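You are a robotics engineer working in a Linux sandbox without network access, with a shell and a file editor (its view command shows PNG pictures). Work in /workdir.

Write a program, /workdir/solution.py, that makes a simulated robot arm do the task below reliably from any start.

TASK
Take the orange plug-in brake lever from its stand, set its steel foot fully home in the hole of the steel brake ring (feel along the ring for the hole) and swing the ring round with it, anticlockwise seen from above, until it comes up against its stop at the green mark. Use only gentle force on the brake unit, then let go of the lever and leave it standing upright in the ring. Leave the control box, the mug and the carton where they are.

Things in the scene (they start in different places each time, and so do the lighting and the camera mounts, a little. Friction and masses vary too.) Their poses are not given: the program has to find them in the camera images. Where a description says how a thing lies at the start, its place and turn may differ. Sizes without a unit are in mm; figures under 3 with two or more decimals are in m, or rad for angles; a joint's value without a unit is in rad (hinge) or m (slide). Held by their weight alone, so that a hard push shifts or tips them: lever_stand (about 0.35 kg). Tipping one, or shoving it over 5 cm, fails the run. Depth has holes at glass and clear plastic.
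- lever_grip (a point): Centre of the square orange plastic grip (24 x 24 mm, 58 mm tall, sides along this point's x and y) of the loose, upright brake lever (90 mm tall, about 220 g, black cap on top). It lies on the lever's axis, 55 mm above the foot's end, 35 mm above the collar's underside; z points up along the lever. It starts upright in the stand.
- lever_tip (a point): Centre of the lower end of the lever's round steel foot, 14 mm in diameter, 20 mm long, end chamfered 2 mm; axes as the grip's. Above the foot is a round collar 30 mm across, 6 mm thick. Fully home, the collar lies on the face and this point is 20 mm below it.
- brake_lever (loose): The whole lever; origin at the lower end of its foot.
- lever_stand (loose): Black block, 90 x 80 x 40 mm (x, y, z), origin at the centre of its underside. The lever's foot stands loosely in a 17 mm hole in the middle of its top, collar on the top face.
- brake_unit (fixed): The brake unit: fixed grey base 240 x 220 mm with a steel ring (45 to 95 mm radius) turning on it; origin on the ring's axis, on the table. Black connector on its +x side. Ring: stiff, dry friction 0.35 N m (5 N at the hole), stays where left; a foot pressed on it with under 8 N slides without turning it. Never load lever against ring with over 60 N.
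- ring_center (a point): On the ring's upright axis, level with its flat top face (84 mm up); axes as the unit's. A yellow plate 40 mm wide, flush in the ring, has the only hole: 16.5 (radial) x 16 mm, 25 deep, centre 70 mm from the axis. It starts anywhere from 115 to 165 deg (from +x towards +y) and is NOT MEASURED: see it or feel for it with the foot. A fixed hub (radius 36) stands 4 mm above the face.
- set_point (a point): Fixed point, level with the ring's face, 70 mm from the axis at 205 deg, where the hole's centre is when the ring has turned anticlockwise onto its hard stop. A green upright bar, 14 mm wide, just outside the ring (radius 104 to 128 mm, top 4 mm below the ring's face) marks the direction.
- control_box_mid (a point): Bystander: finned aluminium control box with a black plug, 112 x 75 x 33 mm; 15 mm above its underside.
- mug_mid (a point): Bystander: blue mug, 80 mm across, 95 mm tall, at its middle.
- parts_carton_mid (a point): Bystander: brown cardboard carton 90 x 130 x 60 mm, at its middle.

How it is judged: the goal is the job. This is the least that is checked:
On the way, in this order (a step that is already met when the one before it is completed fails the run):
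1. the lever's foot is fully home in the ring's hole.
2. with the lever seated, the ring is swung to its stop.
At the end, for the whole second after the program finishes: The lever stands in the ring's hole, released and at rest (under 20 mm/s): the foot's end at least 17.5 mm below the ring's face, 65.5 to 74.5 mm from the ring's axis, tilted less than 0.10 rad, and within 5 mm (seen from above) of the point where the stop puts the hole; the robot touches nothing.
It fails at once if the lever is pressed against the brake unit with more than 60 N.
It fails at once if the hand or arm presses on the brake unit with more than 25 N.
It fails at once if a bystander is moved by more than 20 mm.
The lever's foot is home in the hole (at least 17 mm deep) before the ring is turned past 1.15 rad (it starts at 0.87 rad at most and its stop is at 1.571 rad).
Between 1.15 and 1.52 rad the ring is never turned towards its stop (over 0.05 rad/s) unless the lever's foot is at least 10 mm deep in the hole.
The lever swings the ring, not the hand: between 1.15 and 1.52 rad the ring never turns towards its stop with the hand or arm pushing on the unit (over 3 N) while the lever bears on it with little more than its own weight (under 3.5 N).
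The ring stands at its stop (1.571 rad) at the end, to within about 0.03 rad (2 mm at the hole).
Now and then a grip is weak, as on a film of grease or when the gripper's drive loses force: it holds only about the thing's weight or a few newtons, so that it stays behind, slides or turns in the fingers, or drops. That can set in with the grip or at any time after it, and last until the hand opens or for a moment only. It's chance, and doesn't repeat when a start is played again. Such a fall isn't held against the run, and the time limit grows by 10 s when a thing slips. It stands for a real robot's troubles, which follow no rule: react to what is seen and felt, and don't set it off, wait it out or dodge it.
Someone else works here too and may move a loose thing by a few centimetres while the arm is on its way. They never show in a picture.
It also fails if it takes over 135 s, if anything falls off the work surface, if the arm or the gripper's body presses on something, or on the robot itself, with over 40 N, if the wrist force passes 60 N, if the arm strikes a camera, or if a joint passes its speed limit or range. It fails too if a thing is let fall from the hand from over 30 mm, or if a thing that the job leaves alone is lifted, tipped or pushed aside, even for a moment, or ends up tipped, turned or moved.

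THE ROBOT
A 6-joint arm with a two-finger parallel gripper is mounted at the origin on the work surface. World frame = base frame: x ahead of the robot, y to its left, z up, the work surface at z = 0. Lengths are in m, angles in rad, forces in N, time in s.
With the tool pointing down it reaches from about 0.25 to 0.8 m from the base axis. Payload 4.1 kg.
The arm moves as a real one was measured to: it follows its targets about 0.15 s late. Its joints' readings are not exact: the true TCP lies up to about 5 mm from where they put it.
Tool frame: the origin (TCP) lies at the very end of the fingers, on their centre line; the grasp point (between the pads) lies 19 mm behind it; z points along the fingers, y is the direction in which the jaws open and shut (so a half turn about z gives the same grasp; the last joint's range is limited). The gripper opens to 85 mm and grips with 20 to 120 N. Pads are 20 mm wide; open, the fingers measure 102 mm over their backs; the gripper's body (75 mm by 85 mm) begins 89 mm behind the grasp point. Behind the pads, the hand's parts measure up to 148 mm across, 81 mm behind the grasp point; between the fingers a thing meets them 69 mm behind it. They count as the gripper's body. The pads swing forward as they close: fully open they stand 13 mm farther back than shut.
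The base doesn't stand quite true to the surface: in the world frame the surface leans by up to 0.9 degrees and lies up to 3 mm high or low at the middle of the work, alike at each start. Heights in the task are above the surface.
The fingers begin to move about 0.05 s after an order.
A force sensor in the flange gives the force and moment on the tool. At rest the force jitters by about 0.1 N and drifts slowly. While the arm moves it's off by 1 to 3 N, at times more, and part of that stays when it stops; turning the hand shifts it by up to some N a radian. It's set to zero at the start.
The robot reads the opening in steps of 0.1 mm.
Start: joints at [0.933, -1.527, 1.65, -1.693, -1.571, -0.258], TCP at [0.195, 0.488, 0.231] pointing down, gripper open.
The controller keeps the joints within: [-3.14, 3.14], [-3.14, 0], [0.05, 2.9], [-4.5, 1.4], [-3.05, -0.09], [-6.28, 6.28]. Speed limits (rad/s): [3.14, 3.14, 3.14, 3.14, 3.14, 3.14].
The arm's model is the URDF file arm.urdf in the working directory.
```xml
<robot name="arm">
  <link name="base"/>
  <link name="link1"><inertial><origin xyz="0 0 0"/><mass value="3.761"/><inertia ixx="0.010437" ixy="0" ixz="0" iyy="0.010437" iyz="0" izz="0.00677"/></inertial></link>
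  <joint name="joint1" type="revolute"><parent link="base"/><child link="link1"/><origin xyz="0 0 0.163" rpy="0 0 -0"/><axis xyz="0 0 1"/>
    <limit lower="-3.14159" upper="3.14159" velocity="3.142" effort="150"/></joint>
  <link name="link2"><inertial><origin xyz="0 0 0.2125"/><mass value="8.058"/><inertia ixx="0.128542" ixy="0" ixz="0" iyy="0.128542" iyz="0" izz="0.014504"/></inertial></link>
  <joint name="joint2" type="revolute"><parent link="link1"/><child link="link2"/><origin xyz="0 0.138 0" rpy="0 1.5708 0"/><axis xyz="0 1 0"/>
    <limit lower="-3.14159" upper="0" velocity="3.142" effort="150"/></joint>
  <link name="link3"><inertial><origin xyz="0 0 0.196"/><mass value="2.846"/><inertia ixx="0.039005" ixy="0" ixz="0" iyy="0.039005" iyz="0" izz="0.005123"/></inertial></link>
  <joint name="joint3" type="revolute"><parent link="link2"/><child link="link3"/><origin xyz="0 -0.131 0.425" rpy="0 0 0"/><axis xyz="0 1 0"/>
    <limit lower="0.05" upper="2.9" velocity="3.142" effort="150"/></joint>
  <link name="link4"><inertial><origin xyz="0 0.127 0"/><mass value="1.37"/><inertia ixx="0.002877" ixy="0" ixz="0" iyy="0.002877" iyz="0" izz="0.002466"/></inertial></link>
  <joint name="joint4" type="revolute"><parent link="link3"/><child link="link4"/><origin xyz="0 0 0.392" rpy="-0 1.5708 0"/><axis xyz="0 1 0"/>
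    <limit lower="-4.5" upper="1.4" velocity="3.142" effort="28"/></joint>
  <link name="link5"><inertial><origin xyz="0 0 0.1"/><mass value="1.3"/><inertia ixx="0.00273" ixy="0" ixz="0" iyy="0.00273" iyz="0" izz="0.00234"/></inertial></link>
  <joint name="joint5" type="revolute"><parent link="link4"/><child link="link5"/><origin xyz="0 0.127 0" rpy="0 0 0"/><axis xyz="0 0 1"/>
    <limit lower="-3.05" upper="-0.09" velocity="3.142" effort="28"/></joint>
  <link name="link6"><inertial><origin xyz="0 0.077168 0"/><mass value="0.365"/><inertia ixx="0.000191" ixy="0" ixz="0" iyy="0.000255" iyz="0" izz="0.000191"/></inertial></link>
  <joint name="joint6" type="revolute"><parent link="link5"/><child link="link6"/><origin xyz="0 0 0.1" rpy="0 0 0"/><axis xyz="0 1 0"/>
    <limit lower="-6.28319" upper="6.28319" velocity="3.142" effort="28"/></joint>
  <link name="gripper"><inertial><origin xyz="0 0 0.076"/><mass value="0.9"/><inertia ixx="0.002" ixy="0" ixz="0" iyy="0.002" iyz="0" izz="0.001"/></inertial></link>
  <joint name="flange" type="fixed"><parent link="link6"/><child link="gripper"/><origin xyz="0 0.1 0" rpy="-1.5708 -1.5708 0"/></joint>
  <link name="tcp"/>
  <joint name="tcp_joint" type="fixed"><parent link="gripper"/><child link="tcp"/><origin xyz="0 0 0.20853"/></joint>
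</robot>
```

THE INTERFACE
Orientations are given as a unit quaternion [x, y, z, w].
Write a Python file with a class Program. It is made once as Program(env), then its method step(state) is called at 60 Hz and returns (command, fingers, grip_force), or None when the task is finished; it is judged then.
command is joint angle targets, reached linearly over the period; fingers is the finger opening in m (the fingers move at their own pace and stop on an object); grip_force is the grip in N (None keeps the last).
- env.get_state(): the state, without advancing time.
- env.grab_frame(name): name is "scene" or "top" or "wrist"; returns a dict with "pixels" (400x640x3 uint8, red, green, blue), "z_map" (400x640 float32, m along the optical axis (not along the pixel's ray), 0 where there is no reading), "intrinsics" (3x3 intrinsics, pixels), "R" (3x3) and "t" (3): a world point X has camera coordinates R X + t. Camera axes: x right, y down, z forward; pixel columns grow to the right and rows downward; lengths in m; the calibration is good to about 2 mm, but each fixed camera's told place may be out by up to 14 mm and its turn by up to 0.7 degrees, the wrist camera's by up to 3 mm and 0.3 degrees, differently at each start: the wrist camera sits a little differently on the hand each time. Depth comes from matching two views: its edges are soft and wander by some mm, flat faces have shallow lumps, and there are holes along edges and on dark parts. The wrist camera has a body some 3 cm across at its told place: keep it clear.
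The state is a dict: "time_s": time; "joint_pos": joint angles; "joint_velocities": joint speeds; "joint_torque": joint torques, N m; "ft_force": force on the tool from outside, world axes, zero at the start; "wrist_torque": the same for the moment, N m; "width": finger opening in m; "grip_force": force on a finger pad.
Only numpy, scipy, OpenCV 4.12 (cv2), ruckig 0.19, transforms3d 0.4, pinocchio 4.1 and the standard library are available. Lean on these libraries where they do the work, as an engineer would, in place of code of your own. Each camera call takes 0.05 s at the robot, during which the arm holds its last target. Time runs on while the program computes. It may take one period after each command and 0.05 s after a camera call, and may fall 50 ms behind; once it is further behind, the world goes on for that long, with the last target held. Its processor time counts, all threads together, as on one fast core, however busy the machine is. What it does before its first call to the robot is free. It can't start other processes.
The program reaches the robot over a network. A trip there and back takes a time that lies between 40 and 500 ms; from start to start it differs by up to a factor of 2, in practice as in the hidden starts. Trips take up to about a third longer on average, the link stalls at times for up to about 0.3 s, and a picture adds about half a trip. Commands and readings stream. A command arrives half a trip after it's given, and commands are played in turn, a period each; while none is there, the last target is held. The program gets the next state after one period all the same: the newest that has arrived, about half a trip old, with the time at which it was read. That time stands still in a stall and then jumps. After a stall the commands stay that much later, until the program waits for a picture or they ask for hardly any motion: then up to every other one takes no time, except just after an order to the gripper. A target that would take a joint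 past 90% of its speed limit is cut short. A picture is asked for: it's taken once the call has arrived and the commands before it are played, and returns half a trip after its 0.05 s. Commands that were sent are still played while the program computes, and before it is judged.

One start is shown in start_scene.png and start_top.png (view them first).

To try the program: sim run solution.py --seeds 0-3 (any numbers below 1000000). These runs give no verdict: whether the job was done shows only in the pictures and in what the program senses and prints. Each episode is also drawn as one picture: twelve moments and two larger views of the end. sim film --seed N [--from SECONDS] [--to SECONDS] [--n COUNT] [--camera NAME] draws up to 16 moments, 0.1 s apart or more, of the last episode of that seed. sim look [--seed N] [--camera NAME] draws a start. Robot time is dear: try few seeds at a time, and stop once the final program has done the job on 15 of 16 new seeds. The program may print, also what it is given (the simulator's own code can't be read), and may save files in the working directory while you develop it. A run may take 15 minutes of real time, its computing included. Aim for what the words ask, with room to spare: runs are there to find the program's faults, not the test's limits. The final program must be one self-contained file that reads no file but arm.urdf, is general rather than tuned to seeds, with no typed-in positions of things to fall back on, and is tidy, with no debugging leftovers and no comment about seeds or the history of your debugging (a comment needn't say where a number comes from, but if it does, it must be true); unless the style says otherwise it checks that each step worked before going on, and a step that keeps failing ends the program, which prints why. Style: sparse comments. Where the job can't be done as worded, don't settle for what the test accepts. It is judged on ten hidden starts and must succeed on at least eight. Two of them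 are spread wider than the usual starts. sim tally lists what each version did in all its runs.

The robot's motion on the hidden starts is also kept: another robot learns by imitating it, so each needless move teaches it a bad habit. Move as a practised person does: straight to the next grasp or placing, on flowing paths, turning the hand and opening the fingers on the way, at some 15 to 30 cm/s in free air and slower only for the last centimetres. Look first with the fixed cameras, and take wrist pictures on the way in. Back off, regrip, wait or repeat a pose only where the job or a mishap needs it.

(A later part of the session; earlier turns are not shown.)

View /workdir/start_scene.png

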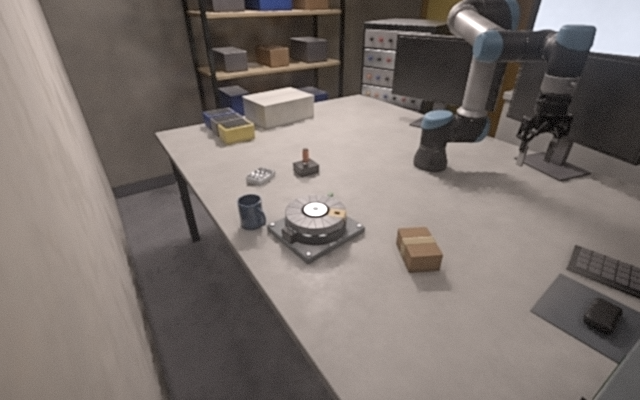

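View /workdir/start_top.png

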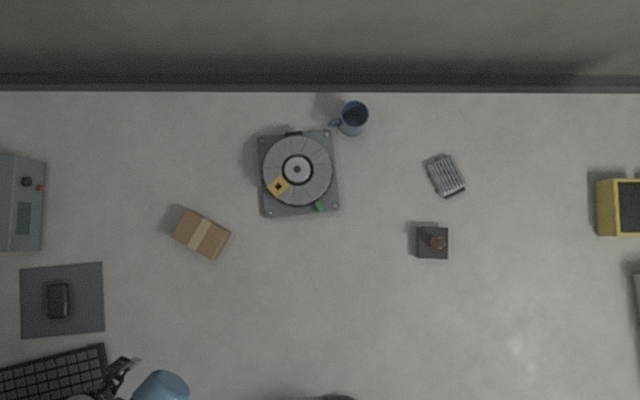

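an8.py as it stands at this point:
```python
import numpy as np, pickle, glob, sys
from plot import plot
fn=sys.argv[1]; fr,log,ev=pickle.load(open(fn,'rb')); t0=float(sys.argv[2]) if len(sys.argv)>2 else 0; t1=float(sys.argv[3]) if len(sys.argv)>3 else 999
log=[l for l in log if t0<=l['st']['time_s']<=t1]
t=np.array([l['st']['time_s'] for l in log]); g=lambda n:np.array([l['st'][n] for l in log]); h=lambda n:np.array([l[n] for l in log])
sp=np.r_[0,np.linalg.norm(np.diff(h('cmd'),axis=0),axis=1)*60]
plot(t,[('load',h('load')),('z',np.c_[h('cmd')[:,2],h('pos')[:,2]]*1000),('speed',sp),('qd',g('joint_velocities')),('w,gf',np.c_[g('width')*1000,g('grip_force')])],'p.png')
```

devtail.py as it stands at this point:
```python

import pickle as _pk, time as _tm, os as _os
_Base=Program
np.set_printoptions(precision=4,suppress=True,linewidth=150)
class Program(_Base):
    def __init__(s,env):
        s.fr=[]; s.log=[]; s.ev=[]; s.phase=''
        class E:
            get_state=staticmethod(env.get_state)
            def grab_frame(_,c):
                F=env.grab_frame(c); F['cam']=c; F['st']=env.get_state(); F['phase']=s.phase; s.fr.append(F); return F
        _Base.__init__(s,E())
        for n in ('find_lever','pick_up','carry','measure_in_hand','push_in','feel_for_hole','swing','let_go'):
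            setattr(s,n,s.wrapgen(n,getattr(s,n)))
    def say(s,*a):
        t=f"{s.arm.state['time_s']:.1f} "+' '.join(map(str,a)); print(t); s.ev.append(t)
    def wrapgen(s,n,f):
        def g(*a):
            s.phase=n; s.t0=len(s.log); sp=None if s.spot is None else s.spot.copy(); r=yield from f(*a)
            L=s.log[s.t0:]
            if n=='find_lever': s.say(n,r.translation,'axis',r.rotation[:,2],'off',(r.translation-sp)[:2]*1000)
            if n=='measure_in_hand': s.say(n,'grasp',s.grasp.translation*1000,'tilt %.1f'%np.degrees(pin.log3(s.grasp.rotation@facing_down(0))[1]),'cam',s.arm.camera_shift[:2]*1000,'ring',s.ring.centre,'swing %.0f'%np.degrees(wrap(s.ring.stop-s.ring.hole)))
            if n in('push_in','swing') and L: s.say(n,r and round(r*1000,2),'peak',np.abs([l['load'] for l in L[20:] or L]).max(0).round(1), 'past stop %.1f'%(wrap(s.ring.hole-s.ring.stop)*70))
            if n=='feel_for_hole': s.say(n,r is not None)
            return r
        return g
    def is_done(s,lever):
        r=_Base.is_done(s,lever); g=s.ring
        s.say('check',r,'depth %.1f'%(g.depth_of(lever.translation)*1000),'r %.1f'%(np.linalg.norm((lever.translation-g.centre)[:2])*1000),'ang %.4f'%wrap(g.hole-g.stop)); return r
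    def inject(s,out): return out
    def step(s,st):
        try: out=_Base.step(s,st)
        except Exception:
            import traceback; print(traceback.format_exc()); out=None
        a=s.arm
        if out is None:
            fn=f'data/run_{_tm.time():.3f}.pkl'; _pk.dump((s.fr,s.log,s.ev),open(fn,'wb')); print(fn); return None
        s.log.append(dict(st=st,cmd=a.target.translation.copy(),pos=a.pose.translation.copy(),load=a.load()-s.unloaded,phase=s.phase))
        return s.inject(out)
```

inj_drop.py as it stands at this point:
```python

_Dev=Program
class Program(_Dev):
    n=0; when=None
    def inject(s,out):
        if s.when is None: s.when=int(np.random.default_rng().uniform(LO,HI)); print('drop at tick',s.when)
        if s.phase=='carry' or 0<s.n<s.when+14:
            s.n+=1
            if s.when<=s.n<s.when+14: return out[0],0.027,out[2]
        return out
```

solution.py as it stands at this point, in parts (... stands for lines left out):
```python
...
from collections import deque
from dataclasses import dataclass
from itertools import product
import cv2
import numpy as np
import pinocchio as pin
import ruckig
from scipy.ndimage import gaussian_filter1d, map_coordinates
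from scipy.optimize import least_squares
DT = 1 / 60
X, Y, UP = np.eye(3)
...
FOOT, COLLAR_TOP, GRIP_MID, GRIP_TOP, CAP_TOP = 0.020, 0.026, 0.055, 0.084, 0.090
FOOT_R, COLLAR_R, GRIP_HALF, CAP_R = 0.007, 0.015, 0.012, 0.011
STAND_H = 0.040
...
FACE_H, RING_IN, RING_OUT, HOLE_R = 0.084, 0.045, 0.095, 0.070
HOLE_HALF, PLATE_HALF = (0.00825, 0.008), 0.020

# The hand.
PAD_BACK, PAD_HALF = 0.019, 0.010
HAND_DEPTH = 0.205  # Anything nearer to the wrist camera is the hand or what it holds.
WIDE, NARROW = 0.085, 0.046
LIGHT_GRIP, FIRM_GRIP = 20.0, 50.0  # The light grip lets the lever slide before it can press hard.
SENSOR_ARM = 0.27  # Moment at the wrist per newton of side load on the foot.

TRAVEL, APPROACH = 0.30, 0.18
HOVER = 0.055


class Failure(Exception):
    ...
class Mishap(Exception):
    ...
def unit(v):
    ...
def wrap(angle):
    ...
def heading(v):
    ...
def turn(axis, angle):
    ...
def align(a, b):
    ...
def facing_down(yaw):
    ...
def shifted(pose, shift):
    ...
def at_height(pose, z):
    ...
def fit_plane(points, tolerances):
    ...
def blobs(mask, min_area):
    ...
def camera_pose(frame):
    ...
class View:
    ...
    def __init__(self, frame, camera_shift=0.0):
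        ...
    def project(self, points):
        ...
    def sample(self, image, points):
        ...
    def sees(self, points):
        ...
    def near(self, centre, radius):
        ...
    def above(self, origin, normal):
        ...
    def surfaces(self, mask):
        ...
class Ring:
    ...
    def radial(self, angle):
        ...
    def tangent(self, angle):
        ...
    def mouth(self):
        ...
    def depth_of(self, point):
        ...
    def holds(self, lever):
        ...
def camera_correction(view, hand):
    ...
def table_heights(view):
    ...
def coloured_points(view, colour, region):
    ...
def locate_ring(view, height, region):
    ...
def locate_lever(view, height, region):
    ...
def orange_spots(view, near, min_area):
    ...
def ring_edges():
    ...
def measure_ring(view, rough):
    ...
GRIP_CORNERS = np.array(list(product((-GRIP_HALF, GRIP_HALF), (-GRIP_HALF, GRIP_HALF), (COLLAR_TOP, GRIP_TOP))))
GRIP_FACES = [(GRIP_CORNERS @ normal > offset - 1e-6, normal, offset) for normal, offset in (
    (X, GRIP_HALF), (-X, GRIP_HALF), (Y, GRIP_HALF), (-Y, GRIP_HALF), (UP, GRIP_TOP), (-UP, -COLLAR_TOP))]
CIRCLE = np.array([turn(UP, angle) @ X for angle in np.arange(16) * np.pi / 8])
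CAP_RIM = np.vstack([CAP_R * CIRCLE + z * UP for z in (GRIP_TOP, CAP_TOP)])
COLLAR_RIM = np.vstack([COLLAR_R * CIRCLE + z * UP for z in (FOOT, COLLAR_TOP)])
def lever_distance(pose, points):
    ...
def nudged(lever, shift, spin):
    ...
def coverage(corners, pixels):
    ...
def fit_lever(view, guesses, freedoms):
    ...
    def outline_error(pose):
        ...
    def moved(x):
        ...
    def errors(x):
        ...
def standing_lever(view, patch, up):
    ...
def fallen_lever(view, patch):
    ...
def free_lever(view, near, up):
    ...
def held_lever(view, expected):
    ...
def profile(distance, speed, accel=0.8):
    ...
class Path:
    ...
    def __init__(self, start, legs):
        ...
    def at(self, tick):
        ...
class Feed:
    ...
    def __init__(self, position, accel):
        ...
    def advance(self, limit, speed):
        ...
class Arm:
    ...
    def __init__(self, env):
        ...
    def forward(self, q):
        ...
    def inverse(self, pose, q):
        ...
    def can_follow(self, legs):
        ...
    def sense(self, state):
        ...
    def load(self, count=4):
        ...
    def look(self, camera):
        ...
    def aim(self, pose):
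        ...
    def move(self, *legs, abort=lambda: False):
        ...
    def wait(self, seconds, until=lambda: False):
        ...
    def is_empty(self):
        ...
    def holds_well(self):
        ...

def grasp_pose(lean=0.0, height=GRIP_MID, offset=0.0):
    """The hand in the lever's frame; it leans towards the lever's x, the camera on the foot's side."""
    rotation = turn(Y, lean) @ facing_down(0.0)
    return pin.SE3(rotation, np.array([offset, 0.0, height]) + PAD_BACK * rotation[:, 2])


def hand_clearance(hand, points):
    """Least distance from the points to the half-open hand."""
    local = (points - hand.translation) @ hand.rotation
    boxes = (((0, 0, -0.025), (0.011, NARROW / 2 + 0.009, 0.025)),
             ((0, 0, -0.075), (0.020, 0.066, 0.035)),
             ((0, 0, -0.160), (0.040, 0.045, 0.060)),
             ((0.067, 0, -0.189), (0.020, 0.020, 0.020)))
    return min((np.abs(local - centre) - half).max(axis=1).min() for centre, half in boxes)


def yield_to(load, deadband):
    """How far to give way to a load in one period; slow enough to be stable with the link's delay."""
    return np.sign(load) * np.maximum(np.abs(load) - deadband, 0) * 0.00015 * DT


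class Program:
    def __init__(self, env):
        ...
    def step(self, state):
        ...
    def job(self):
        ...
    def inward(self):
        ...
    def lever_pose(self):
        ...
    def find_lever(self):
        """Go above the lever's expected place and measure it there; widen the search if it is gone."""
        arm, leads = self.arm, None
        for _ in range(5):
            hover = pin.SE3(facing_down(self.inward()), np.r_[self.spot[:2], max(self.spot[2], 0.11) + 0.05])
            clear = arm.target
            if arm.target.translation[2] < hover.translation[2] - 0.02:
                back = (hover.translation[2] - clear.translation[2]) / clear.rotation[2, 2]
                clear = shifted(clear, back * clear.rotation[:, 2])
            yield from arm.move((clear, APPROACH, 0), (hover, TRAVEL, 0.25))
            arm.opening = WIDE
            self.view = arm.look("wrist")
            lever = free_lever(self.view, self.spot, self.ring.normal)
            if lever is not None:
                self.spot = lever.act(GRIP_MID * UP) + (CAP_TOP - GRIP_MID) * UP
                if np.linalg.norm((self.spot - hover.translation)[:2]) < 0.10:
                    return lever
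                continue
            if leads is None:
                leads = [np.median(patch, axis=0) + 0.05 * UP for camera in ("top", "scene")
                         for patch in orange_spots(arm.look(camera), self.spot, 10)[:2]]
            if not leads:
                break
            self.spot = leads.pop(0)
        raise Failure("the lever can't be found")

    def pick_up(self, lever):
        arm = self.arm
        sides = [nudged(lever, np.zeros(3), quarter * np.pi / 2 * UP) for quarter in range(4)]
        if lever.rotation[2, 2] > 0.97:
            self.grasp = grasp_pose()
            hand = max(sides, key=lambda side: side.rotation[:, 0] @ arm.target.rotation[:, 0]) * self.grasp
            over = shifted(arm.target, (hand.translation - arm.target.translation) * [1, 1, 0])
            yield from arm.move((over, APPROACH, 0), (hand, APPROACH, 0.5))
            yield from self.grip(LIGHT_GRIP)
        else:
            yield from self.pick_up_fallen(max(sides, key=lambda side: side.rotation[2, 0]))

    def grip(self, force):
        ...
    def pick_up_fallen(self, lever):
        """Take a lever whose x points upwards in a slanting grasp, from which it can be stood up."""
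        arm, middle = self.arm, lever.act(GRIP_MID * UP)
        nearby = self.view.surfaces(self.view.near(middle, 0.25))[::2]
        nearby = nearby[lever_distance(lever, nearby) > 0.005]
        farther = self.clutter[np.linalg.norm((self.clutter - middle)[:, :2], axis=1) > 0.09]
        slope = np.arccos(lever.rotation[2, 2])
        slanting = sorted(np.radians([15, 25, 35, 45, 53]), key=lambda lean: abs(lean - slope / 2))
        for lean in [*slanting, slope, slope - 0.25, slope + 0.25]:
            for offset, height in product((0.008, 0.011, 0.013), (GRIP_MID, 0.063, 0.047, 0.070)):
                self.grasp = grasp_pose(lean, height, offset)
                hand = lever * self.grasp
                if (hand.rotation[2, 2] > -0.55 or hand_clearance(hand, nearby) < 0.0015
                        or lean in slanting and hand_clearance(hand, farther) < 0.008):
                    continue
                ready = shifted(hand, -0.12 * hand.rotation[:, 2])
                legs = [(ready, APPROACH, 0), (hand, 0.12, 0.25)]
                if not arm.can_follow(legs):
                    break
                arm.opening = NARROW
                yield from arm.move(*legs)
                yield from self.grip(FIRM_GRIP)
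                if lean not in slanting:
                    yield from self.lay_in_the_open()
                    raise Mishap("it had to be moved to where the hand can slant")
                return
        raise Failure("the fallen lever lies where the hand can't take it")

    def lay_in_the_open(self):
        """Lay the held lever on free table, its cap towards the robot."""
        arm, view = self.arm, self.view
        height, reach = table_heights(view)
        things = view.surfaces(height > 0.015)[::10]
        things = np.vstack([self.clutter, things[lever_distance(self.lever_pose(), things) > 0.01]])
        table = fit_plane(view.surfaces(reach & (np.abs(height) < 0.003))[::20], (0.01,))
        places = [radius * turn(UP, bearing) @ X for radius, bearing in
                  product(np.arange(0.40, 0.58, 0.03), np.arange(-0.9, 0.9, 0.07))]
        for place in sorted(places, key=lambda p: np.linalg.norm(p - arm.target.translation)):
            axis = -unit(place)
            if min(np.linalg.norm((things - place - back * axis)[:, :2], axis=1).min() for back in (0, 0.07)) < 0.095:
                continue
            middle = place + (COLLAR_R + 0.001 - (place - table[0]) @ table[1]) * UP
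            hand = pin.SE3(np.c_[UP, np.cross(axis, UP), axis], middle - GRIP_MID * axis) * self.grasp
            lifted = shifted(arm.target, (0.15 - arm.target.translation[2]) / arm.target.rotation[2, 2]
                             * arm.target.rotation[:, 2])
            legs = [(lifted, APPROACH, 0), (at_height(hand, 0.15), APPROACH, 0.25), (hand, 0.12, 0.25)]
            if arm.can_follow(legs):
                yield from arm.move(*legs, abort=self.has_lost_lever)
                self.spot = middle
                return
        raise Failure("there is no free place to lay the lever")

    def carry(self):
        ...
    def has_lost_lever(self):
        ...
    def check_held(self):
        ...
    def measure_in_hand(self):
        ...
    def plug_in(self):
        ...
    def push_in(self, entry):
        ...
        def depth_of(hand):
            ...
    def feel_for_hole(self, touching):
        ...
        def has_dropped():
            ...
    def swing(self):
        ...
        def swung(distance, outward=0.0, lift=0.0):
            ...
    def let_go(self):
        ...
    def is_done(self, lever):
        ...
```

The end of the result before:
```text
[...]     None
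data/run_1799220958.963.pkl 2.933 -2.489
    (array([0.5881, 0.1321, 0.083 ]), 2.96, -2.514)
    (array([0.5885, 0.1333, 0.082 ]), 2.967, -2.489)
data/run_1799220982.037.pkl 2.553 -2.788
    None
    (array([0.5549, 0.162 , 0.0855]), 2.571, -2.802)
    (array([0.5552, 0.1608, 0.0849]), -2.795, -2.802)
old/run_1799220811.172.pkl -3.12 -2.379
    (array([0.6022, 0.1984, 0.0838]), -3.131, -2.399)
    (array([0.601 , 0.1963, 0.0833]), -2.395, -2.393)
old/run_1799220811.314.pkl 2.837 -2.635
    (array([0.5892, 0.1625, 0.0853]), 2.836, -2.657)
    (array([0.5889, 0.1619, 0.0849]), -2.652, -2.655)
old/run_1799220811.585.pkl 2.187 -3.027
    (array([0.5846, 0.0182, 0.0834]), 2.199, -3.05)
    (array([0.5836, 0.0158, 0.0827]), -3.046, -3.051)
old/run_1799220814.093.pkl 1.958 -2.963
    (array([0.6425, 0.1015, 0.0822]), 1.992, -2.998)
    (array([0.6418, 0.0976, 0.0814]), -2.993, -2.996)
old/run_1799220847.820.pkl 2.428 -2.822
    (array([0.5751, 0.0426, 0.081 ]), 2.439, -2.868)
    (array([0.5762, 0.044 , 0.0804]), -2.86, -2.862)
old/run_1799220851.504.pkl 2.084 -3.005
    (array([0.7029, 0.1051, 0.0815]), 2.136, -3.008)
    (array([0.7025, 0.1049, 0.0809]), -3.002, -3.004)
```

```bash
cd /workdir; python - <<'E'
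s=open('solution.py').read()
s=s.replace('''(hover, TRAVEL, 0.25))
            arm.opening = WIDE
''','''(hover, TRAVEL, 0.25))
''')
s=s.replace('''            self.grasp = grasp_pose()
            hand = max''','''            self.grasp, arm.opening = grasp_pose(), WIDE
            hand = max''')
open('solution.py','w').write(s)
E
sed -i "s/'swing','let_go')/'swing','let_go','lay_in_the_open','grip')/; s/            if n=='feel_for_hole'/            if n=='grip': s.say(n,'lean %.0f'%np.degrees(np.arccos(-s.grasp.rotation[2,2].clip(-1,1))),s.grasp.translation*1000,s.arm.state['width'])\n&/" devtail.py
mv data/run_* old/; (cat solution.py devtail.py; echo "LO,HI=60,125"; cat inj_drop.py) > dev_drop.py; sim run dev_drop.py --seeds 6-9
```

```text
seed 6: ran (25.96 s, 0.47 s of it while the program computed)
  peaks (forces smoothed over 0.04 s; joint_speed as a share of its limit): {'wrist_N': 10.77, 'joint_speed': 0.33}
  printed:
    drop at tick 71
    4.1 find_lever [ 0.5771 -0.1842  0.0195] axis [0. 0. 1.] off [-0.0507 -4.6061]
    6.9 grip lean 0 [ 0.  0. 36.] 0.02332
    Taking the lever afresh: it slipped out of the fingers
    9.7 find_lever [ 0.5774 -0.1846  0.0193] axis [0. 0. 1.] off [ 0.1496 -0.3051]
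    9.7 check False depth 64.7 r 344.5 ang -0.9421
    12.6 grip lean 0 [ 0.  0. 36.] 0.02332
    15.1 measure_in_hand grasp [ 0.7397  0.0868 35.7031] tilt 0.0 cam [ 0.9707 -0.7326] ring [0.5561 0.162  0.0855] swing 52
    18.8 push_in 19.57 peak [ 1.7  0.4 10.1] past stop -63.7
    22.1 swing None peak [ 4.6 12.7  9. ] past stop 1.5
    23.8 find_lever [0.4897 0.1379 0.0655] axis [ 0.0038 -0.0023  1.    ] off [-0.9103  0.6585]
    23.8 check True depth 19.7 r 70.3 ang 0.0011
    Done: the lever stands in the ring, and the ring is at its stop.
    data/run_1799221165.532.pkl
seed 7: ran (16.38 s, 1.28 s of it while the program computed)
  peaks (forces smoothed over 0.04 s; joint_speed as a share of its limit): {'wrist_N': 3.29, 'joint_speed': 0.26}
  printed:
    drop at tick 89
    4.3 find_lever [ 0.5077 -0.188   0.0188] axis [0. 0. 1.] off [-0.224  -3.6513]
    7.1 grip lean 0 [ 0.  0. 36.] 0.02332
    Taking the lever afresh: it slipped out of the fingers
    13.2 find_lever [ 0.4713 -0.0935  0.0152] axis [-0.6788  0.7337 -0.0305] off [ -23.1624 -132.1854]
    13.2 check False depth 68.8 r 188.3 ang -1.5710
    Stopped: the fallen lever lies where the hand can't take it
    data/run_1799221102.775.pkl
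seed 8: ran (27.42 s, 0.4 s of it while the program computed)
  peaks (forces smoothed over 0.04 s; joint_speed as a share of its limit): {'wrist_N': 9.71, 'joint_speed': 0.3}
  printed:
    drop at tick 123
    4.4 find_lever [ 0.5053 -0.324   0.0181] axis [0. 0. 1.] off [-1.6331 -1.0922]
    7.0 grip lean 0 [ 0.  0. 36.] 0.02332
    Taking the lever afresh: it slipped out of the fingers
    9.6 find_lever [ 0.5041 -0.3245  0.0181] axis [0. 0. 1.] off [-1.3388 -0.4012]
    9.6 check False depth 65.9 r 552.3 ang -1.5939
    12.3 grip lean 0 [ 0.  0. 36.] 0.02332
    15.6 measure_in_hand grasp [ 0.2826  0.1813 36.182 ] tilt 0.0 cam [1.5892 1.0805] ring [0.6165 0.2208 0.0854] swing 90
    19.1 push_in 20.03 peak [1.1 0.3 5.4] past stop -109.4
    23.6 swing None peak [6.7 9.9 6.4] past stop 2.0
    25.3 find_lever [0.5606 0.1783 0.0649] axis [ 0.0054 -0.      1.    ] off [-0.4402  0.1668]
    25.3 check True depth 20.0 r 70.7 ang 0.0038
    Done: the lever stands in the ring, and the ring is at its stop.
    data/run_1799221159.319.pkl
seed 9: ran (35.03 s, 1.18 s of it while the program computed)
  peaks (forces smoothed over 0.04 s; joint_speed as a share of its limit): {'wrist_N': 10.5, 'joint_speed': 0.71}
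  printed:
    drop at tick 112
    3.9 find_lever [ 0.4565 -0.214   0.0182] axis [0. 0. 1.] off [-13.1826 -15.4896]
    6.2 grip lean 0 [ 0.  0. 36.] 0.02343
    Taking the lever afresh: it slipped out of the fingers
    11.7 find_lever [0.5359 0.0462 0.1   ] axis [-0.3303  0.9428 -0.045 ] off [ 20.4245 -97.1707]
    11.7 check False depth -15.9 r 102.0 ang -0.7951
    15.9 grip lean 45 [-2.435  0.    41.565] 0.02178
    19.2 measure_in_hand grasp [-3.3135 -0.2695 40.9357] tilt 45.0 cam [ 0.7643 -0.9791] ring [0.5894 0.1339 0.0836] swing 46
    22.5 push_in 19.53 peak [ 7.1  1.1 10.9] past stop -56.7
    Taking the lever afresh: it is seated, but not held squarely enough to swing
    24.8 find_lever [0.521  0.1444 0.064 ] axis [0.0043 0.0026 1.    ] off [ 3.877  -1.4651]
    24.8 check False depth 19.8 r 69.1 ang -0.7958
    27.1 grip lean 0 [ 0.  0. 36.] 0.02332
    27.1 measure_in_hand grasp [ 0.3221 -0.0261 35.7094] tilt -0.0 cam [ 0.7643 -0.9791] ring [0.589  0.1339 0.084 ] swing 46
    28.4 push_in 19.64 peak [0.7 2.8 3.9] past stop -56.0
    31.4 swing None peak [8.6 9.3 4. ] past stop 1.6
    33.0 find_lever [0.5337 0.0925 0.0637] axis [0.0008 0.0023 1.    ] off [0.49   0.9343]
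    33.0 check True depth 19.7 r 69.3 ang 0.0015
    Done: the lever stands in the ring, and the ring is at its stop.
    data/run_1799221157.921.pkl
seed 6 drawn, picture: /workdir/pics/film_29_6.png
seed 7 drawn, picture: /workdir/pics/film_29_7.png
seed 8 drawn, picture: /workdir/pics/film_29_8.png
seed 9 drawn, picture: /workdir/pics/film_29_9.png
4 run
```

```bash
cd /workdir; python an8.py data/run_1799221165.532.pkl 5.5 10; cp p.png p0.png; python an8.py data/run_1799221159.319.pkl 5.5 10; python -c "
import cv2,numpy as np
a,b=[cv2.imread(f) for f in ('p0.png','p.png')]
cv2.imwrite('p.png',np.vstack([a[:520],a[-260:],b[:520],b[-260:]]))"
cat > an13.py <<'E'
import pickle,sys
from solution import *
np.set_printoptions(precision=4,suppress=True,linewidth=150)
ims=[]
for fn in sys.argv[1:]:
    fr,log,ev=pickle.load(open(fn,'rb')); F=fr[-1]; v=View(F); L=free_lever(v,v.eye,UP)
    L=max([nudged(L,np.zeros(3),k*np.pi/2*UP) for k in range(4)],key=lambda s:s.rotation[2,0]); print(L)
    im=v.rgb[...,::-1].clip(0,255).astype('u1').copy()
    for sh in (GRIP_CORNERS,CAP_RIM,COLLAR_RIM): cv2.polylines(im,[cv2.convexHull(v.project(L.translation+sh@L.rotation.T).astype('i4'))],True,(0,255,0))
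    pts=v.surfaces(v.near(L.translation,.25))[::2]; pts=pts[lever_distance(L,pts)>.005]
    for lean in (35,45,53,76,90,104):
        print(lean,[float(round(hand_clearance(L*grasp_pose(np.radians(lean),h,o),pts)*1000,1)) for o in (.008,.013) for h in (.047,.055,.07)])
    H=L*grasp_pose(np.radians(90),.055,.013)
    for p in pts:
        if hand_clearance(H,p[None])<.0015: cv2.circle(im,tuple(v.project(p).astype(int)),1,(0,0,255)); last=p
    ims.append(cv2.resize(im,None,fx=2,fy=2))
cv2.imwrite('m.png',np.hstack(ims))
E
python an13.py data/run_1799221102.775.pkl
```

View /workdir/m.png

View /workdir/p.png

```text
  R =
0.00147504   0.734317  -0.678805
 0.0429008   0.678134   0.733685
  0.999078 -0.0302035 -0.0305025
  p =   0.472135 -0.0926639  0.0152279

35 [-14.1, -14.2, -14.4, -12.5, -14.1, -14.4]
45 [-11.4, -12.5, -14.1, -10.3, -11.8, -14.1]
53 [-10.1, -10.6, -12.7, -9.6, -10.3, -12.6]
76 [-4.3, -7.3, -10.1, -3.8, -7.3, -10.1]
90 [-1.4, -4.2, -8.9, -1.4, -4.2, -8.5]
104 [-0.9, -1.7, -6.3, 0.6, -2.4, -7.3]
```

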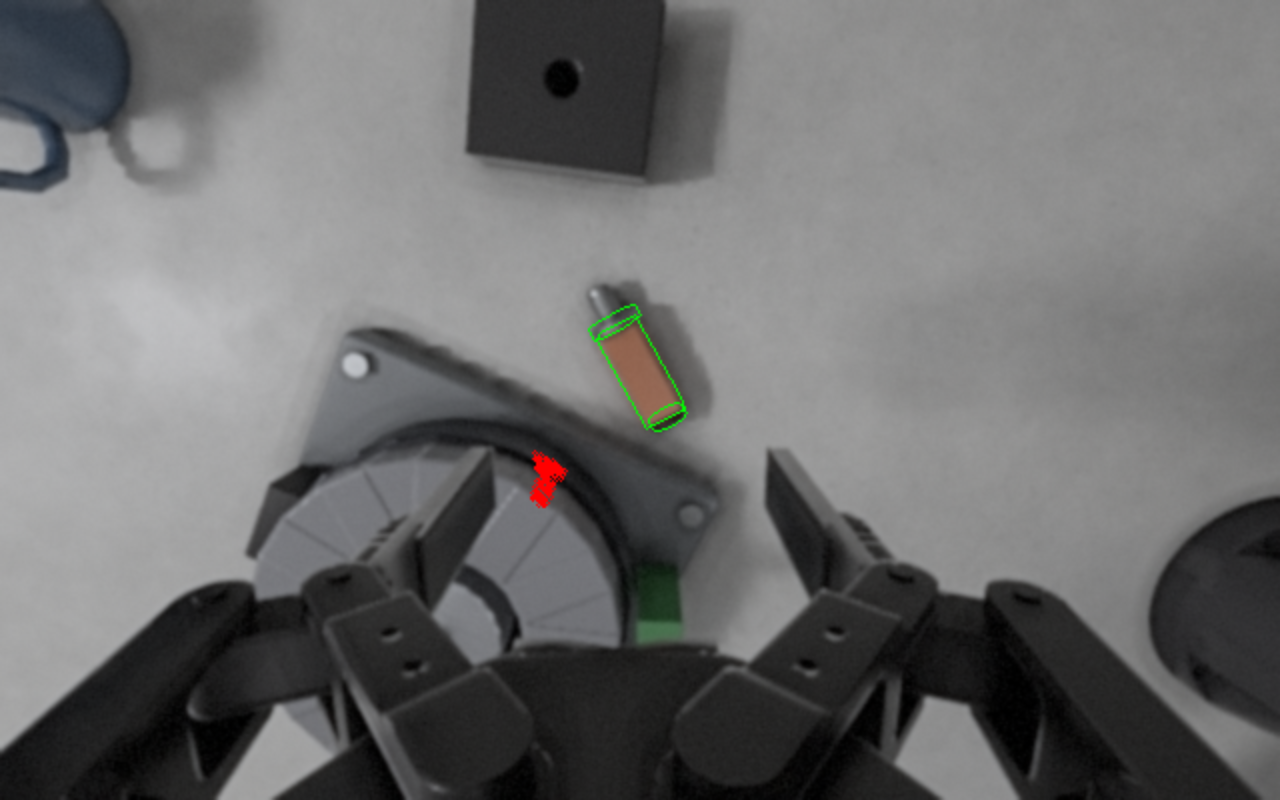

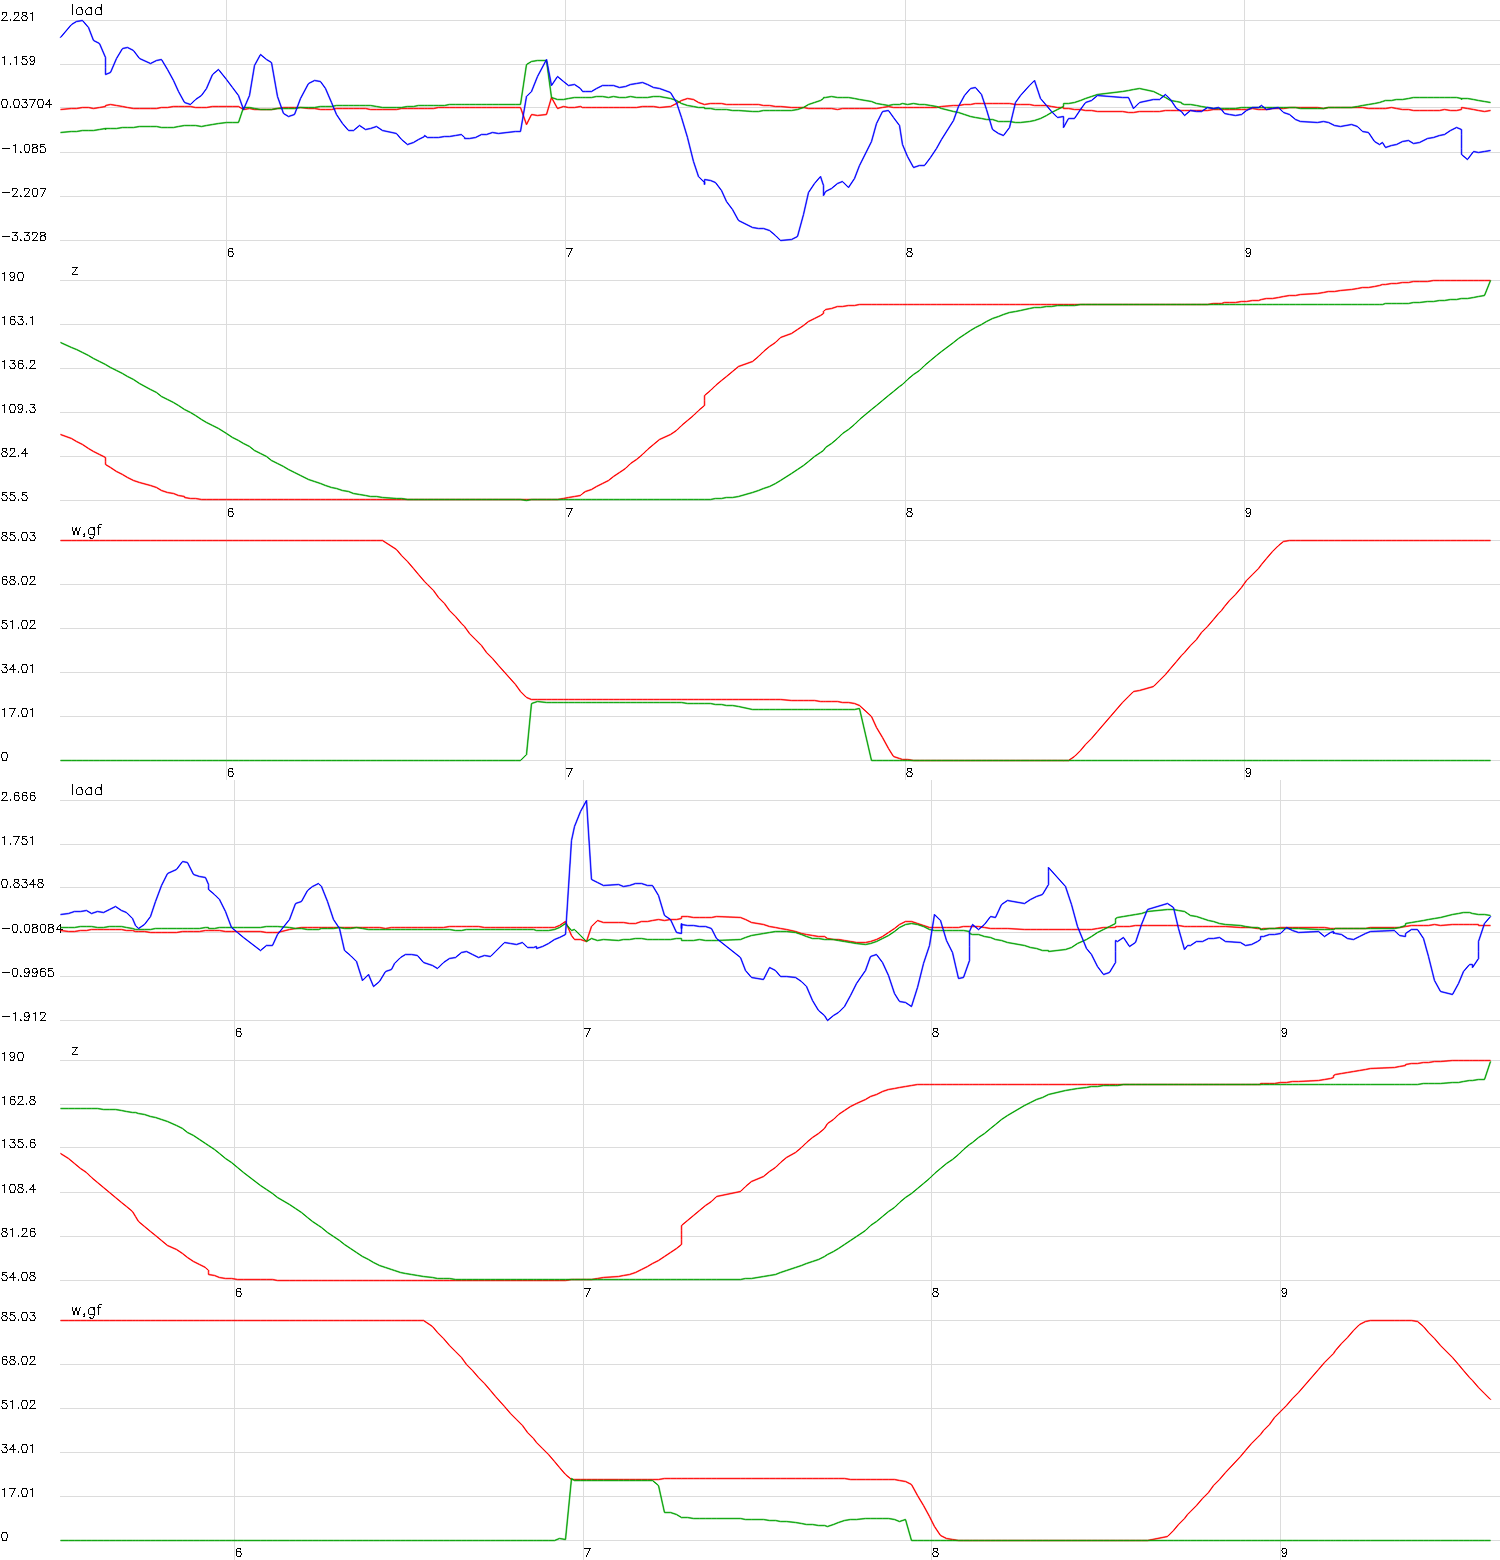

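```bash
cd /workdir; cat > an15.py <<'E'
import pickle,glob
from solution import *
fr,log,ev=pickle.load(open('data/run_1799221157.921.pkl','rb'))
m=pin.buildModelFromUrdf('arm.urdf'); D=m.createData(); f=m.getFrameId('tcp')
pin.framesForwardKinematics(m,D,fr[0]['st']['joint_pos']); M=D.oMf[f].inverse()*camera_pose(fr[0])
for F in fr:
    if F['cam']!='wrist' or F['st']['width']>.08 and F is not fr[0]: continue
    v=View(F); T=camera_pose(F)*M.inverse(); g=cv2.morphologyEx(v.depth,cv2.MORPH_GRADIENT,np.ones((3,3)))<.004
    P=(v.points[v.valid&g&(v.depth<.2)]-T.translation)@T.rotation*1000; print('width',F['st']['width'])
    for z in range(0,-130,-10):
        Q=P[(P[:,2]<z)&(P[:,2]>=z-10)]
        if len(Q)>10: print('  ',z,np.percentile(abs(Q[:,1]),99.5).round(0),np.percentile(Q[:,0],99.5).round(0), Q[abs(Q[:,1])>np.percentile(abs(Q[:,1]),99.5)-8,0].max().round(0))
E
python an15.py
```

```text
width 0.08536
   -20 48.0 10.0 10.0
   -30 46.0 10.0 10.0
   -40 48.0 10.0 10.0
   -50 48.0 10.0 10.0
   -60 55.0 10.0 10.0
   -70 55.0 10.0 10.0
   -80 49.0 11.0 11.0
   -90 68.0 13.0 13.0
   -100 73.0 16.0 14.0
   -110 72.0 17.0 13.0
   -120 71.0 19.0 13.0
width 0.0
   -20 6.0 10.0 10.0
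   -30 7.0 10.0 10.0
   -40 12.0 10.0 10.0
   -50 13.0 10.0 9.0
   -60 12.0 10.0 10.0
   -70 20.0 13.0 11.0
   -80 33.0 13.0 13.0
   -90 41.0 12.0 12.0
   -100 49.0 17.0 12.0
   -110 57.0 17.0 13.0
   -120 60.0 19.0 14.0
width 0.0
   -20 5.0 10.0 10.0
   -30 7.0 10.0 10.0
   -40 12.0 10.0 9.0
   -50 13.0 10.0 10.0
   -60 12.0 10.0 10.0
   -70 13.0 13.0 13.0
   -80 33.0 13.0 13.0
   -90 41.0 12.0 12.0
   -100 49.0 17.0 12.0
   -110 57.0 17.0 12.0
   -120 60.0 19.0 15.0
width 0.02101
   0 91.0 138.0 138.0
   -10 11.0 12.0 12.0
   -20 16.0 9.0 10.0
   -30 15.0 10.0 10.0
   -40 22.0 10.0 10.0
   -50 23.0 10.0 10.0
   -60 24.0 10.0 10.0
   -70 26.0 13.0 13.0
   -80 42.0 13.0 14.0
   -90 47.0 12.0 12.0
   -100 53.0 17.0 12.0
   -110 58.0 17.0 12.0
   -120 63.0 19.0 14.0
width 0.04598
   -10 27.0 10.0 10.0
   -20 28.0 10.0 10.0
   -30 29.0 10.0 10.0
   -40 35.0 10.0 10.0
   -50 36.0 10.0 10.0
   -60 35.0 10.0 10.0
   -70 30.0 11.0 11.0
   -80 52.0 13.0 13.0
   -90 56.0 13.0 14.0
   -100 59.0 17.0 12.0
   -110 61.0 17.0 13.0
   -120 64.0 19.0 13.0
width 0.02332
   -10 7.0 12.0 12.0
   -20 18.0 11.0 10.0
   -30 18.0 12.0 10.0
   -40 23.0 11.0 10.0
   -50 24.0 11.0 10.0
   -60 24.0 10.0 10.0
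   -70 26.0 12.0 12.0
   -80 44.0 13.0 13.0
   -90 48.0 12.0 12.0
   -100 54.0 17.0 12.0
   -110 58.0 17.0 12.0
   -120 63.0 19.0 14.0
```

```bash
cd /workdir; python - <<'E'
s=open('solution.py').read()
def rep(a,b):
    global s
    assert s.count(a)==1,a
    s=s.replace(a,b)
def cut(a,b,new):
    global s
    i=s.index(a); j=s.index(b,i); s=s[:i]+new+s[j:]
cut("    boxes = (((0, 0, -0.025)","def yield_to",'''    return min((np.abs(local - centre) - half).max(axis=1).min(initial=np.inf) for centre, half in HAND_BOXES)


''')
rep("SENSOR_ARM = 0.27",'''HAND_BOXES = (  # Centres and half sizes in the tool frame, at the narrow opening; the last is the camera.
    ((0, 0, -0.018), (0.011, 0.031, 0.018)),
    ((0, 0, -0.055), (0.012, 0.038, 0.021)),
    ((0, 0, -0.105), (0.016, 0.065, 0.032)),
    ((0, 0, -0.165), (0.039, 0.045, 0.060)),
    ((0.067, 0, -0.189), (0.020, 0.020, 0.020)))
SENSOR_ARM = 0.27''')
cut("        slope = np.arccos(lever","    def lay_in_the_open",'''        farther = farther[np.linalg.norm(farther - middle, axis=1) < 0.3]
        for rolled, grasp, can_stand in fallen_grasps(lever):
            hand = rolled * grasp
            if (hand.rotation[2, 2] > -0.55 or hand_clearance(hand, nearby) < 0.0015
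                    or can_stand and hand_clearance(hand, farther) < 0.008):
                continue
            legs = [(shifted(hand, -0.12 * hand.rotation[:, 2]), APPROACH, 0), (hand, 0.12, 0.25)]
            if arm.can_follow(legs):
                break
        else:
            raise Failure("the fallen lever lies where the hand can't take it")
        self.grasp, arm.opening = grasp, NARROW
        yield from arm.move(*legs)
        yield from self.grip(FIRM_GRIP)
        if not can_stand:
            yield from self.lay_in_the_open()
            raise Mishap("it had to be moved to where the hand can slant")

''')
rep("def hand_clearance",'''def fallen_grasps(lever):
    """Ways to take a fallen lever, best first: its pose in the jaws, the grasp, whether that can stand it up."""
    slope = np.arccos(lever.rotation[2, 2])
    holds = list(product((0.008, 0.011, 0.014), (GRIP_MID, 0.063, 0.047, 0.070, 0.041)))
    for lean in sorted(np.radians([15, 25, 35, 45, 53]), key=lambda lean: abs(lean - slope / 2)):
        for offset, height in holds:
            yield lever, grasp_pose(lean, height, offset), True
    for roll, lean, (offset, height) in product((0, 0.25, -0.25, 0.5, -0.5), (0, 0.35, -0.3, 0.7), holds):
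        yield nudged(lever, np.zeros(3), roll * UP), grasp_pose(slope + lean, height, offset), False


def hand_clearance''')
rep("self.view.near(middle, 0.25))[::2]","self.view.near(middle, 0.2))[::3]")
rep("nearby = nearby[lever_distance(lever, nearby) > 0.005]","in_the_way = (nearby[:, 2] > middle[2] - 0.008) | (np.linalg.norm(nearby - middle, axis=1) < 0.06)\n        nearby = nearby[in_the_way & (lever_distance(lever, nearby) > 0.005)]")
open('solution.py','w').write(s)
E
sed -i "s/if s.phase=='carry' or 0<s.n<s.when+14:/if s.phase=='carry' or s.when<=s.n<s.when+14:/" inj_drop.py
mv data/run_* old/; (cat solution.py devtail.py; echo "LO,HI=65,100"; cat inj_drop.py) > dev_drop.py; sim run dev_drop.py --seeds 7-10
```

```text
seed 7: ran (61.82 s, 1.55 s of it while the program computed)
  peaks (forces smoothed over 0.04 s; joint_speed as a share of its limit): {'wrist_N': 11.98, 'joint_speed': 0.45}
  printed:
    drop at tick 77
    4.3 find_lever [ 0.5077 -0.188   0.0188] axis [0. 0. 1.] off [-0.224  -3.6513]
    7.1 grip lean 0 [ 0.  0. 36.] 0.02332
    Taking the lever afresh: it slipped out of the fingers
    11.4 find_lever [ 0.5151 -0.1099  0.0157] axis [-0.598   0.8007 -0.0362] off [ 17.0199 -88.7139]
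    11.4 check False depth 68.3 r 202.0 ang -1.5710
    15.1 grip lean 92 [-7.9875  0.     55.6887] 0.022770000000000002
    Taking the lever afresh: it had to be moved to where the hand can slant
    21.4 find_lever [ 0.4021 -0.2094  0.0147] axis [-0.8963  0.4424 -0.0302] off [ 47.341  -24.6945]
    21.4 check False depth 69.3 r 318.1 ang -1.5710
    25.5 grip lean 92 [-4.9913  0.     55.5737] 0.02178
    Taking the lever afresh: it had to be moved to where the hand can slant
    30.8 find_lever [ 0.4038 -0.2094  0.0148] axis [-0.9026  0.4295 -0.0311] off [ 49.0226 -24.6972]
    30.8 check False depth 69.2 r 317.5 ang -1.5710
    35.0 grip lean 92 [-4.9908  0.     41.59  ] 0.02057
    Taking the lever afresh: it had to be moved to where the hand can slant
    40.2 find_lever [ 0.4018 -0.2118  0.0146] axis [-0.8751  0.4832 -0.0279] off [ 46.9728 -27.0978]
    40.2 check False depth 69.4 r 320.5 ang -1.5710
    44.6 grip lean 92 [-7.9926  0.     47.531 ] 0.02178
    Taking the lever afresh: it had to be moved to where the hand can slant
    50.1 find_lever [ 0.4029 -0.2108  0.0147] axis [-0.8895  0.456  -0.0288] off [ 48.1501 -26.1187]
    50.1 check False depth 69.3 r 319.2 ang -1.5710
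    54.1 grip lean 92 [-4.9921  0.     47.5463] 0.022770000000000002
    Taking the lever afresh: it had to be moved to where the hand can slant
    59.4 find_lever [ 0.4026 -0.2109  0.0148] axis [-0.888   0.4588 -0.0309] off [ 47.8073 -26.2149]
    59.4 check False depth 69.2 r 319.4 ang -1.5710
    Stopped: the job is still not done after six grasps
    data/run_1799221349.898.pkl
seed 8: ran (37.25 s, 0.78 s of it while the program computed)
  peaks (forces smoothed over 0.04 s; joint_speed as a share of its limit): {'wrist_N': 9.8, 'joint_speed': 0.42}
  printed:
    drop at tick 97
    4.4 find_lever [ 0.5053 -0.324   0.0181] axis [0. 0. 1.] off [-1.6331 -1.0922]
    7.0 grip lean 0 [ 0.  0. 36.] 0.02332
    Taking the lever afresh: it slipped out of the fingers
    11.4 find_lever [ 0.5394 -0.0745  0.0159] axis [ 0.1029  0.9934 -0.05  ] off [  4.5094 -13.4127]
    11.4 check False depth 68.1 r 300.7 ang -1.5939
    15.6 grip lean 45 [-2.435  0.    41.565] 0.02178
    19.2 measure_in_hand grasp [-3.4805 -0.236  38.9666] tilt 45.0 cam [1.5892 1.0805] ring [0.6155 0.2202 0.0838] swing 90
    22.9 push_in 19.87 peak [2.4 4.  6.4] past stop -110.4
    Taking the lever afresh: it is seated, but not held squarely enough to swing
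    25.3 find_lever [0.5741 0.275  0.0656] axis [0.0111 0.0022 0.9999] off [ 2.132  -4.2362]
    25.3 check False depth 19.9 r 69.2 ang -1.5569
    27.6 grip lean 0 [ 0.  0. 36.] 0.02332
    27.6 measure_in_hand grasp [ 0.9291  0.0497 36.2752] tilt -0.0 cam [1.5892 1.0805] ring [0.6167 0.2207 0.0853] swing 90
    29.0 push_in 19.73 peak [3.  1.9 5.9] past stop -109.5
    33.4 swing None peak [7.3 9.6 5.3] past stop 2.1
    35.1 find_lever [0.5607 0.1784 0.065 ] axis [0.0054 0.0001 1.    ] off [-0.5247  0.3818]
    35.1 check True depth 20.0 r 70.6 ang 0.0029
    Done: the lever stands in the ring, and the ring is at its stop.
    data/run_1799221313.294.pkl
seed 9: ran (36.32 s, 0.94 s of it while the program computed)
  peaks (forces smoothed over 0.04 s; joint_speed as a share of its limit): {'wrist_N': 12.99, 'joint_speed': 0.53}
  printed:
    drop at tick 86
    3.8 find_lever [ 0.456  -0.2139  0.0184] axis [0. 0. 1.] off [-13.6761 -15.3861]
    6.1 grip lean 0 [ 0.  0. 36.] 0.02343
    Taking the lever afresh: it slipped out of the fingers
    10.2 find_lever [ 0.5009 -0.0873  0.0148] axis [ 0.305   0.9512 -0.0473] off [  9.6642 -82.3754]
    10.2 check False depth 68.5 r 237.3 ang -0.8081
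    14.9 grip lean 93 [-7.9787  0.     70.8989] 0.022770000000000002
    Taking the lever afresh: it had to be moved to where the hand can slant
    22.1 find_lever [ 0.4152 -0.3952  0.013 ] axis [-0.7165  0.6965 -0.0383] off [ 38.2981 -36.9824]
    22.1 check False depth 71.3 r 556.1 ang -0.8081
    26.0 grip lean 53 [-4.1741  0.     43.5655] 0.02178
    30.4 measure_in_hand grasp [-3.1594 -0.0814 43.4062] tilt 53.0 cam [ 0.7643 -0.9791] ring [0.5893 0.1344 0.0836] swing 46
    33.6 push_in 19.29 peak [ 9.9  1.7 13.1] past stop -56.8
    Taking the lever afresh: it is seated, but not held squarely enough to swing
    Stopped: a pose on the way is out of the arm's reach
    data/run_1799221309.721.pkl
seed 10: ran (48.15 s, 1.29 s of it while the program computed)
  peaks (forces smoothed over 0.04 s; joint_speed as a share of its limit): {'wrist_N': 10.28, 'joint_speed': 0.54}
  printed:
    drop at tick 79
    4.7 find_lever [ 0.5725 -0.3442  0.0153] axis [0. 0. 1.] off [  3.3561 -11.967 ]
    7.8 grip lean 0 [ 0.  0. 36.] 0.02343
    Taking the lever afresh: it slipped out of the fingers
    12.2 find_lever [ 0.5874 -0.2017  0.0121] axis [-0.1737  0.9837 -0.0467] off [ -9.887  -25.2379]
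    12.2 check False depth 71.9 r 296.1 ang -1.1744
    16.3 grip lean 45 [-2.435  0.    41.565] 0.02178
    19.7 measure_in_hand grasp [-3.9313  0.1601 42.3125] tilt 45.0 cam [2.4709 2.2422] ring [0.6852 0.0804 0.081 ] swing 65
    23.5 push_in 19.53 peak [5.2 5.  9.7] past stop -79.4
    Taking the lever afresh: it is seated, but not held squarely enough to swing
    25.9 find_lever [0.6451 0.1345 0.0617] axis [ 0.0063 -0.0014  1.    ] off [ 3.4186 -5.4931]
    25.9 check False depth 19.8 r 69.6 ang -1.1240
    28.4 grip lean 0 [ 0.  0. 36.] 0.02343
    28.4 measure_in_hand grasp [ 0.7165  0.1409 35.9418] tilt 0.0 cam [2.4709 2.2422] ring [0.6871 0.0792 0.0815] swing 64
    33.6 push_in 23.01 peak [0.3 0.2 2.2] past stop -78.3
    The foot stopped 23.0 mm deep; looking again.
    33.7 measure_in_hand grasp [ 0.8083  0.1919 32.2676] tilt 0.0 cam [2.4709 2.2422] ring [0.6871 0.0792 0.0815] swing 64
    Taking the lever afresh: it moved in the fingers on the way into the hole
    36.2 find_lever [0.645  0.1342 0.0618] axis [ 0.0019 -0.0012  1.    ] off [-0.3344 -0.3312]
    36.2 check False depth 19.8 r 69.4 ang -1.1199
    38.7 grip lean 0 [ 0.  0. 36.] 0.02343
    38.7 measure_in_hand grasp [ 0.8768  0.1065 35.9984] tilt 0.0 cam [2.4709 2.2422] ring [0.6871 0.0792 0.0815] swing 64
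    40.4 push_in 19.63 peak [1.7 0.6 6.1] past stop -78.3
    44.1 swing None peak [ 6.3 12.1  5.2] past stop 1.7
    45.9 find_lever [0.619  0.0653 0.0613] axis [ 0.0022 -0.0008  1.    ] off [0.3792 0.4583]
    45.9 check True depth 19.8 r 69.6 ang -0.0052
    Done: the lever stands in the ring, and the ring is at its stop.
    data/run_1799221341.728.pkl
seed 7 drawn, picture: /workdir/pics/film_33_7.png
seed 8 drawn, picture: /workdir/pics/film_33_8.png
seed 9 drawn, picture: /workdir/pics/film_33_9.png
seed 10 drawn, picture: /workdir/pics/film_33_10.png
4 run
```

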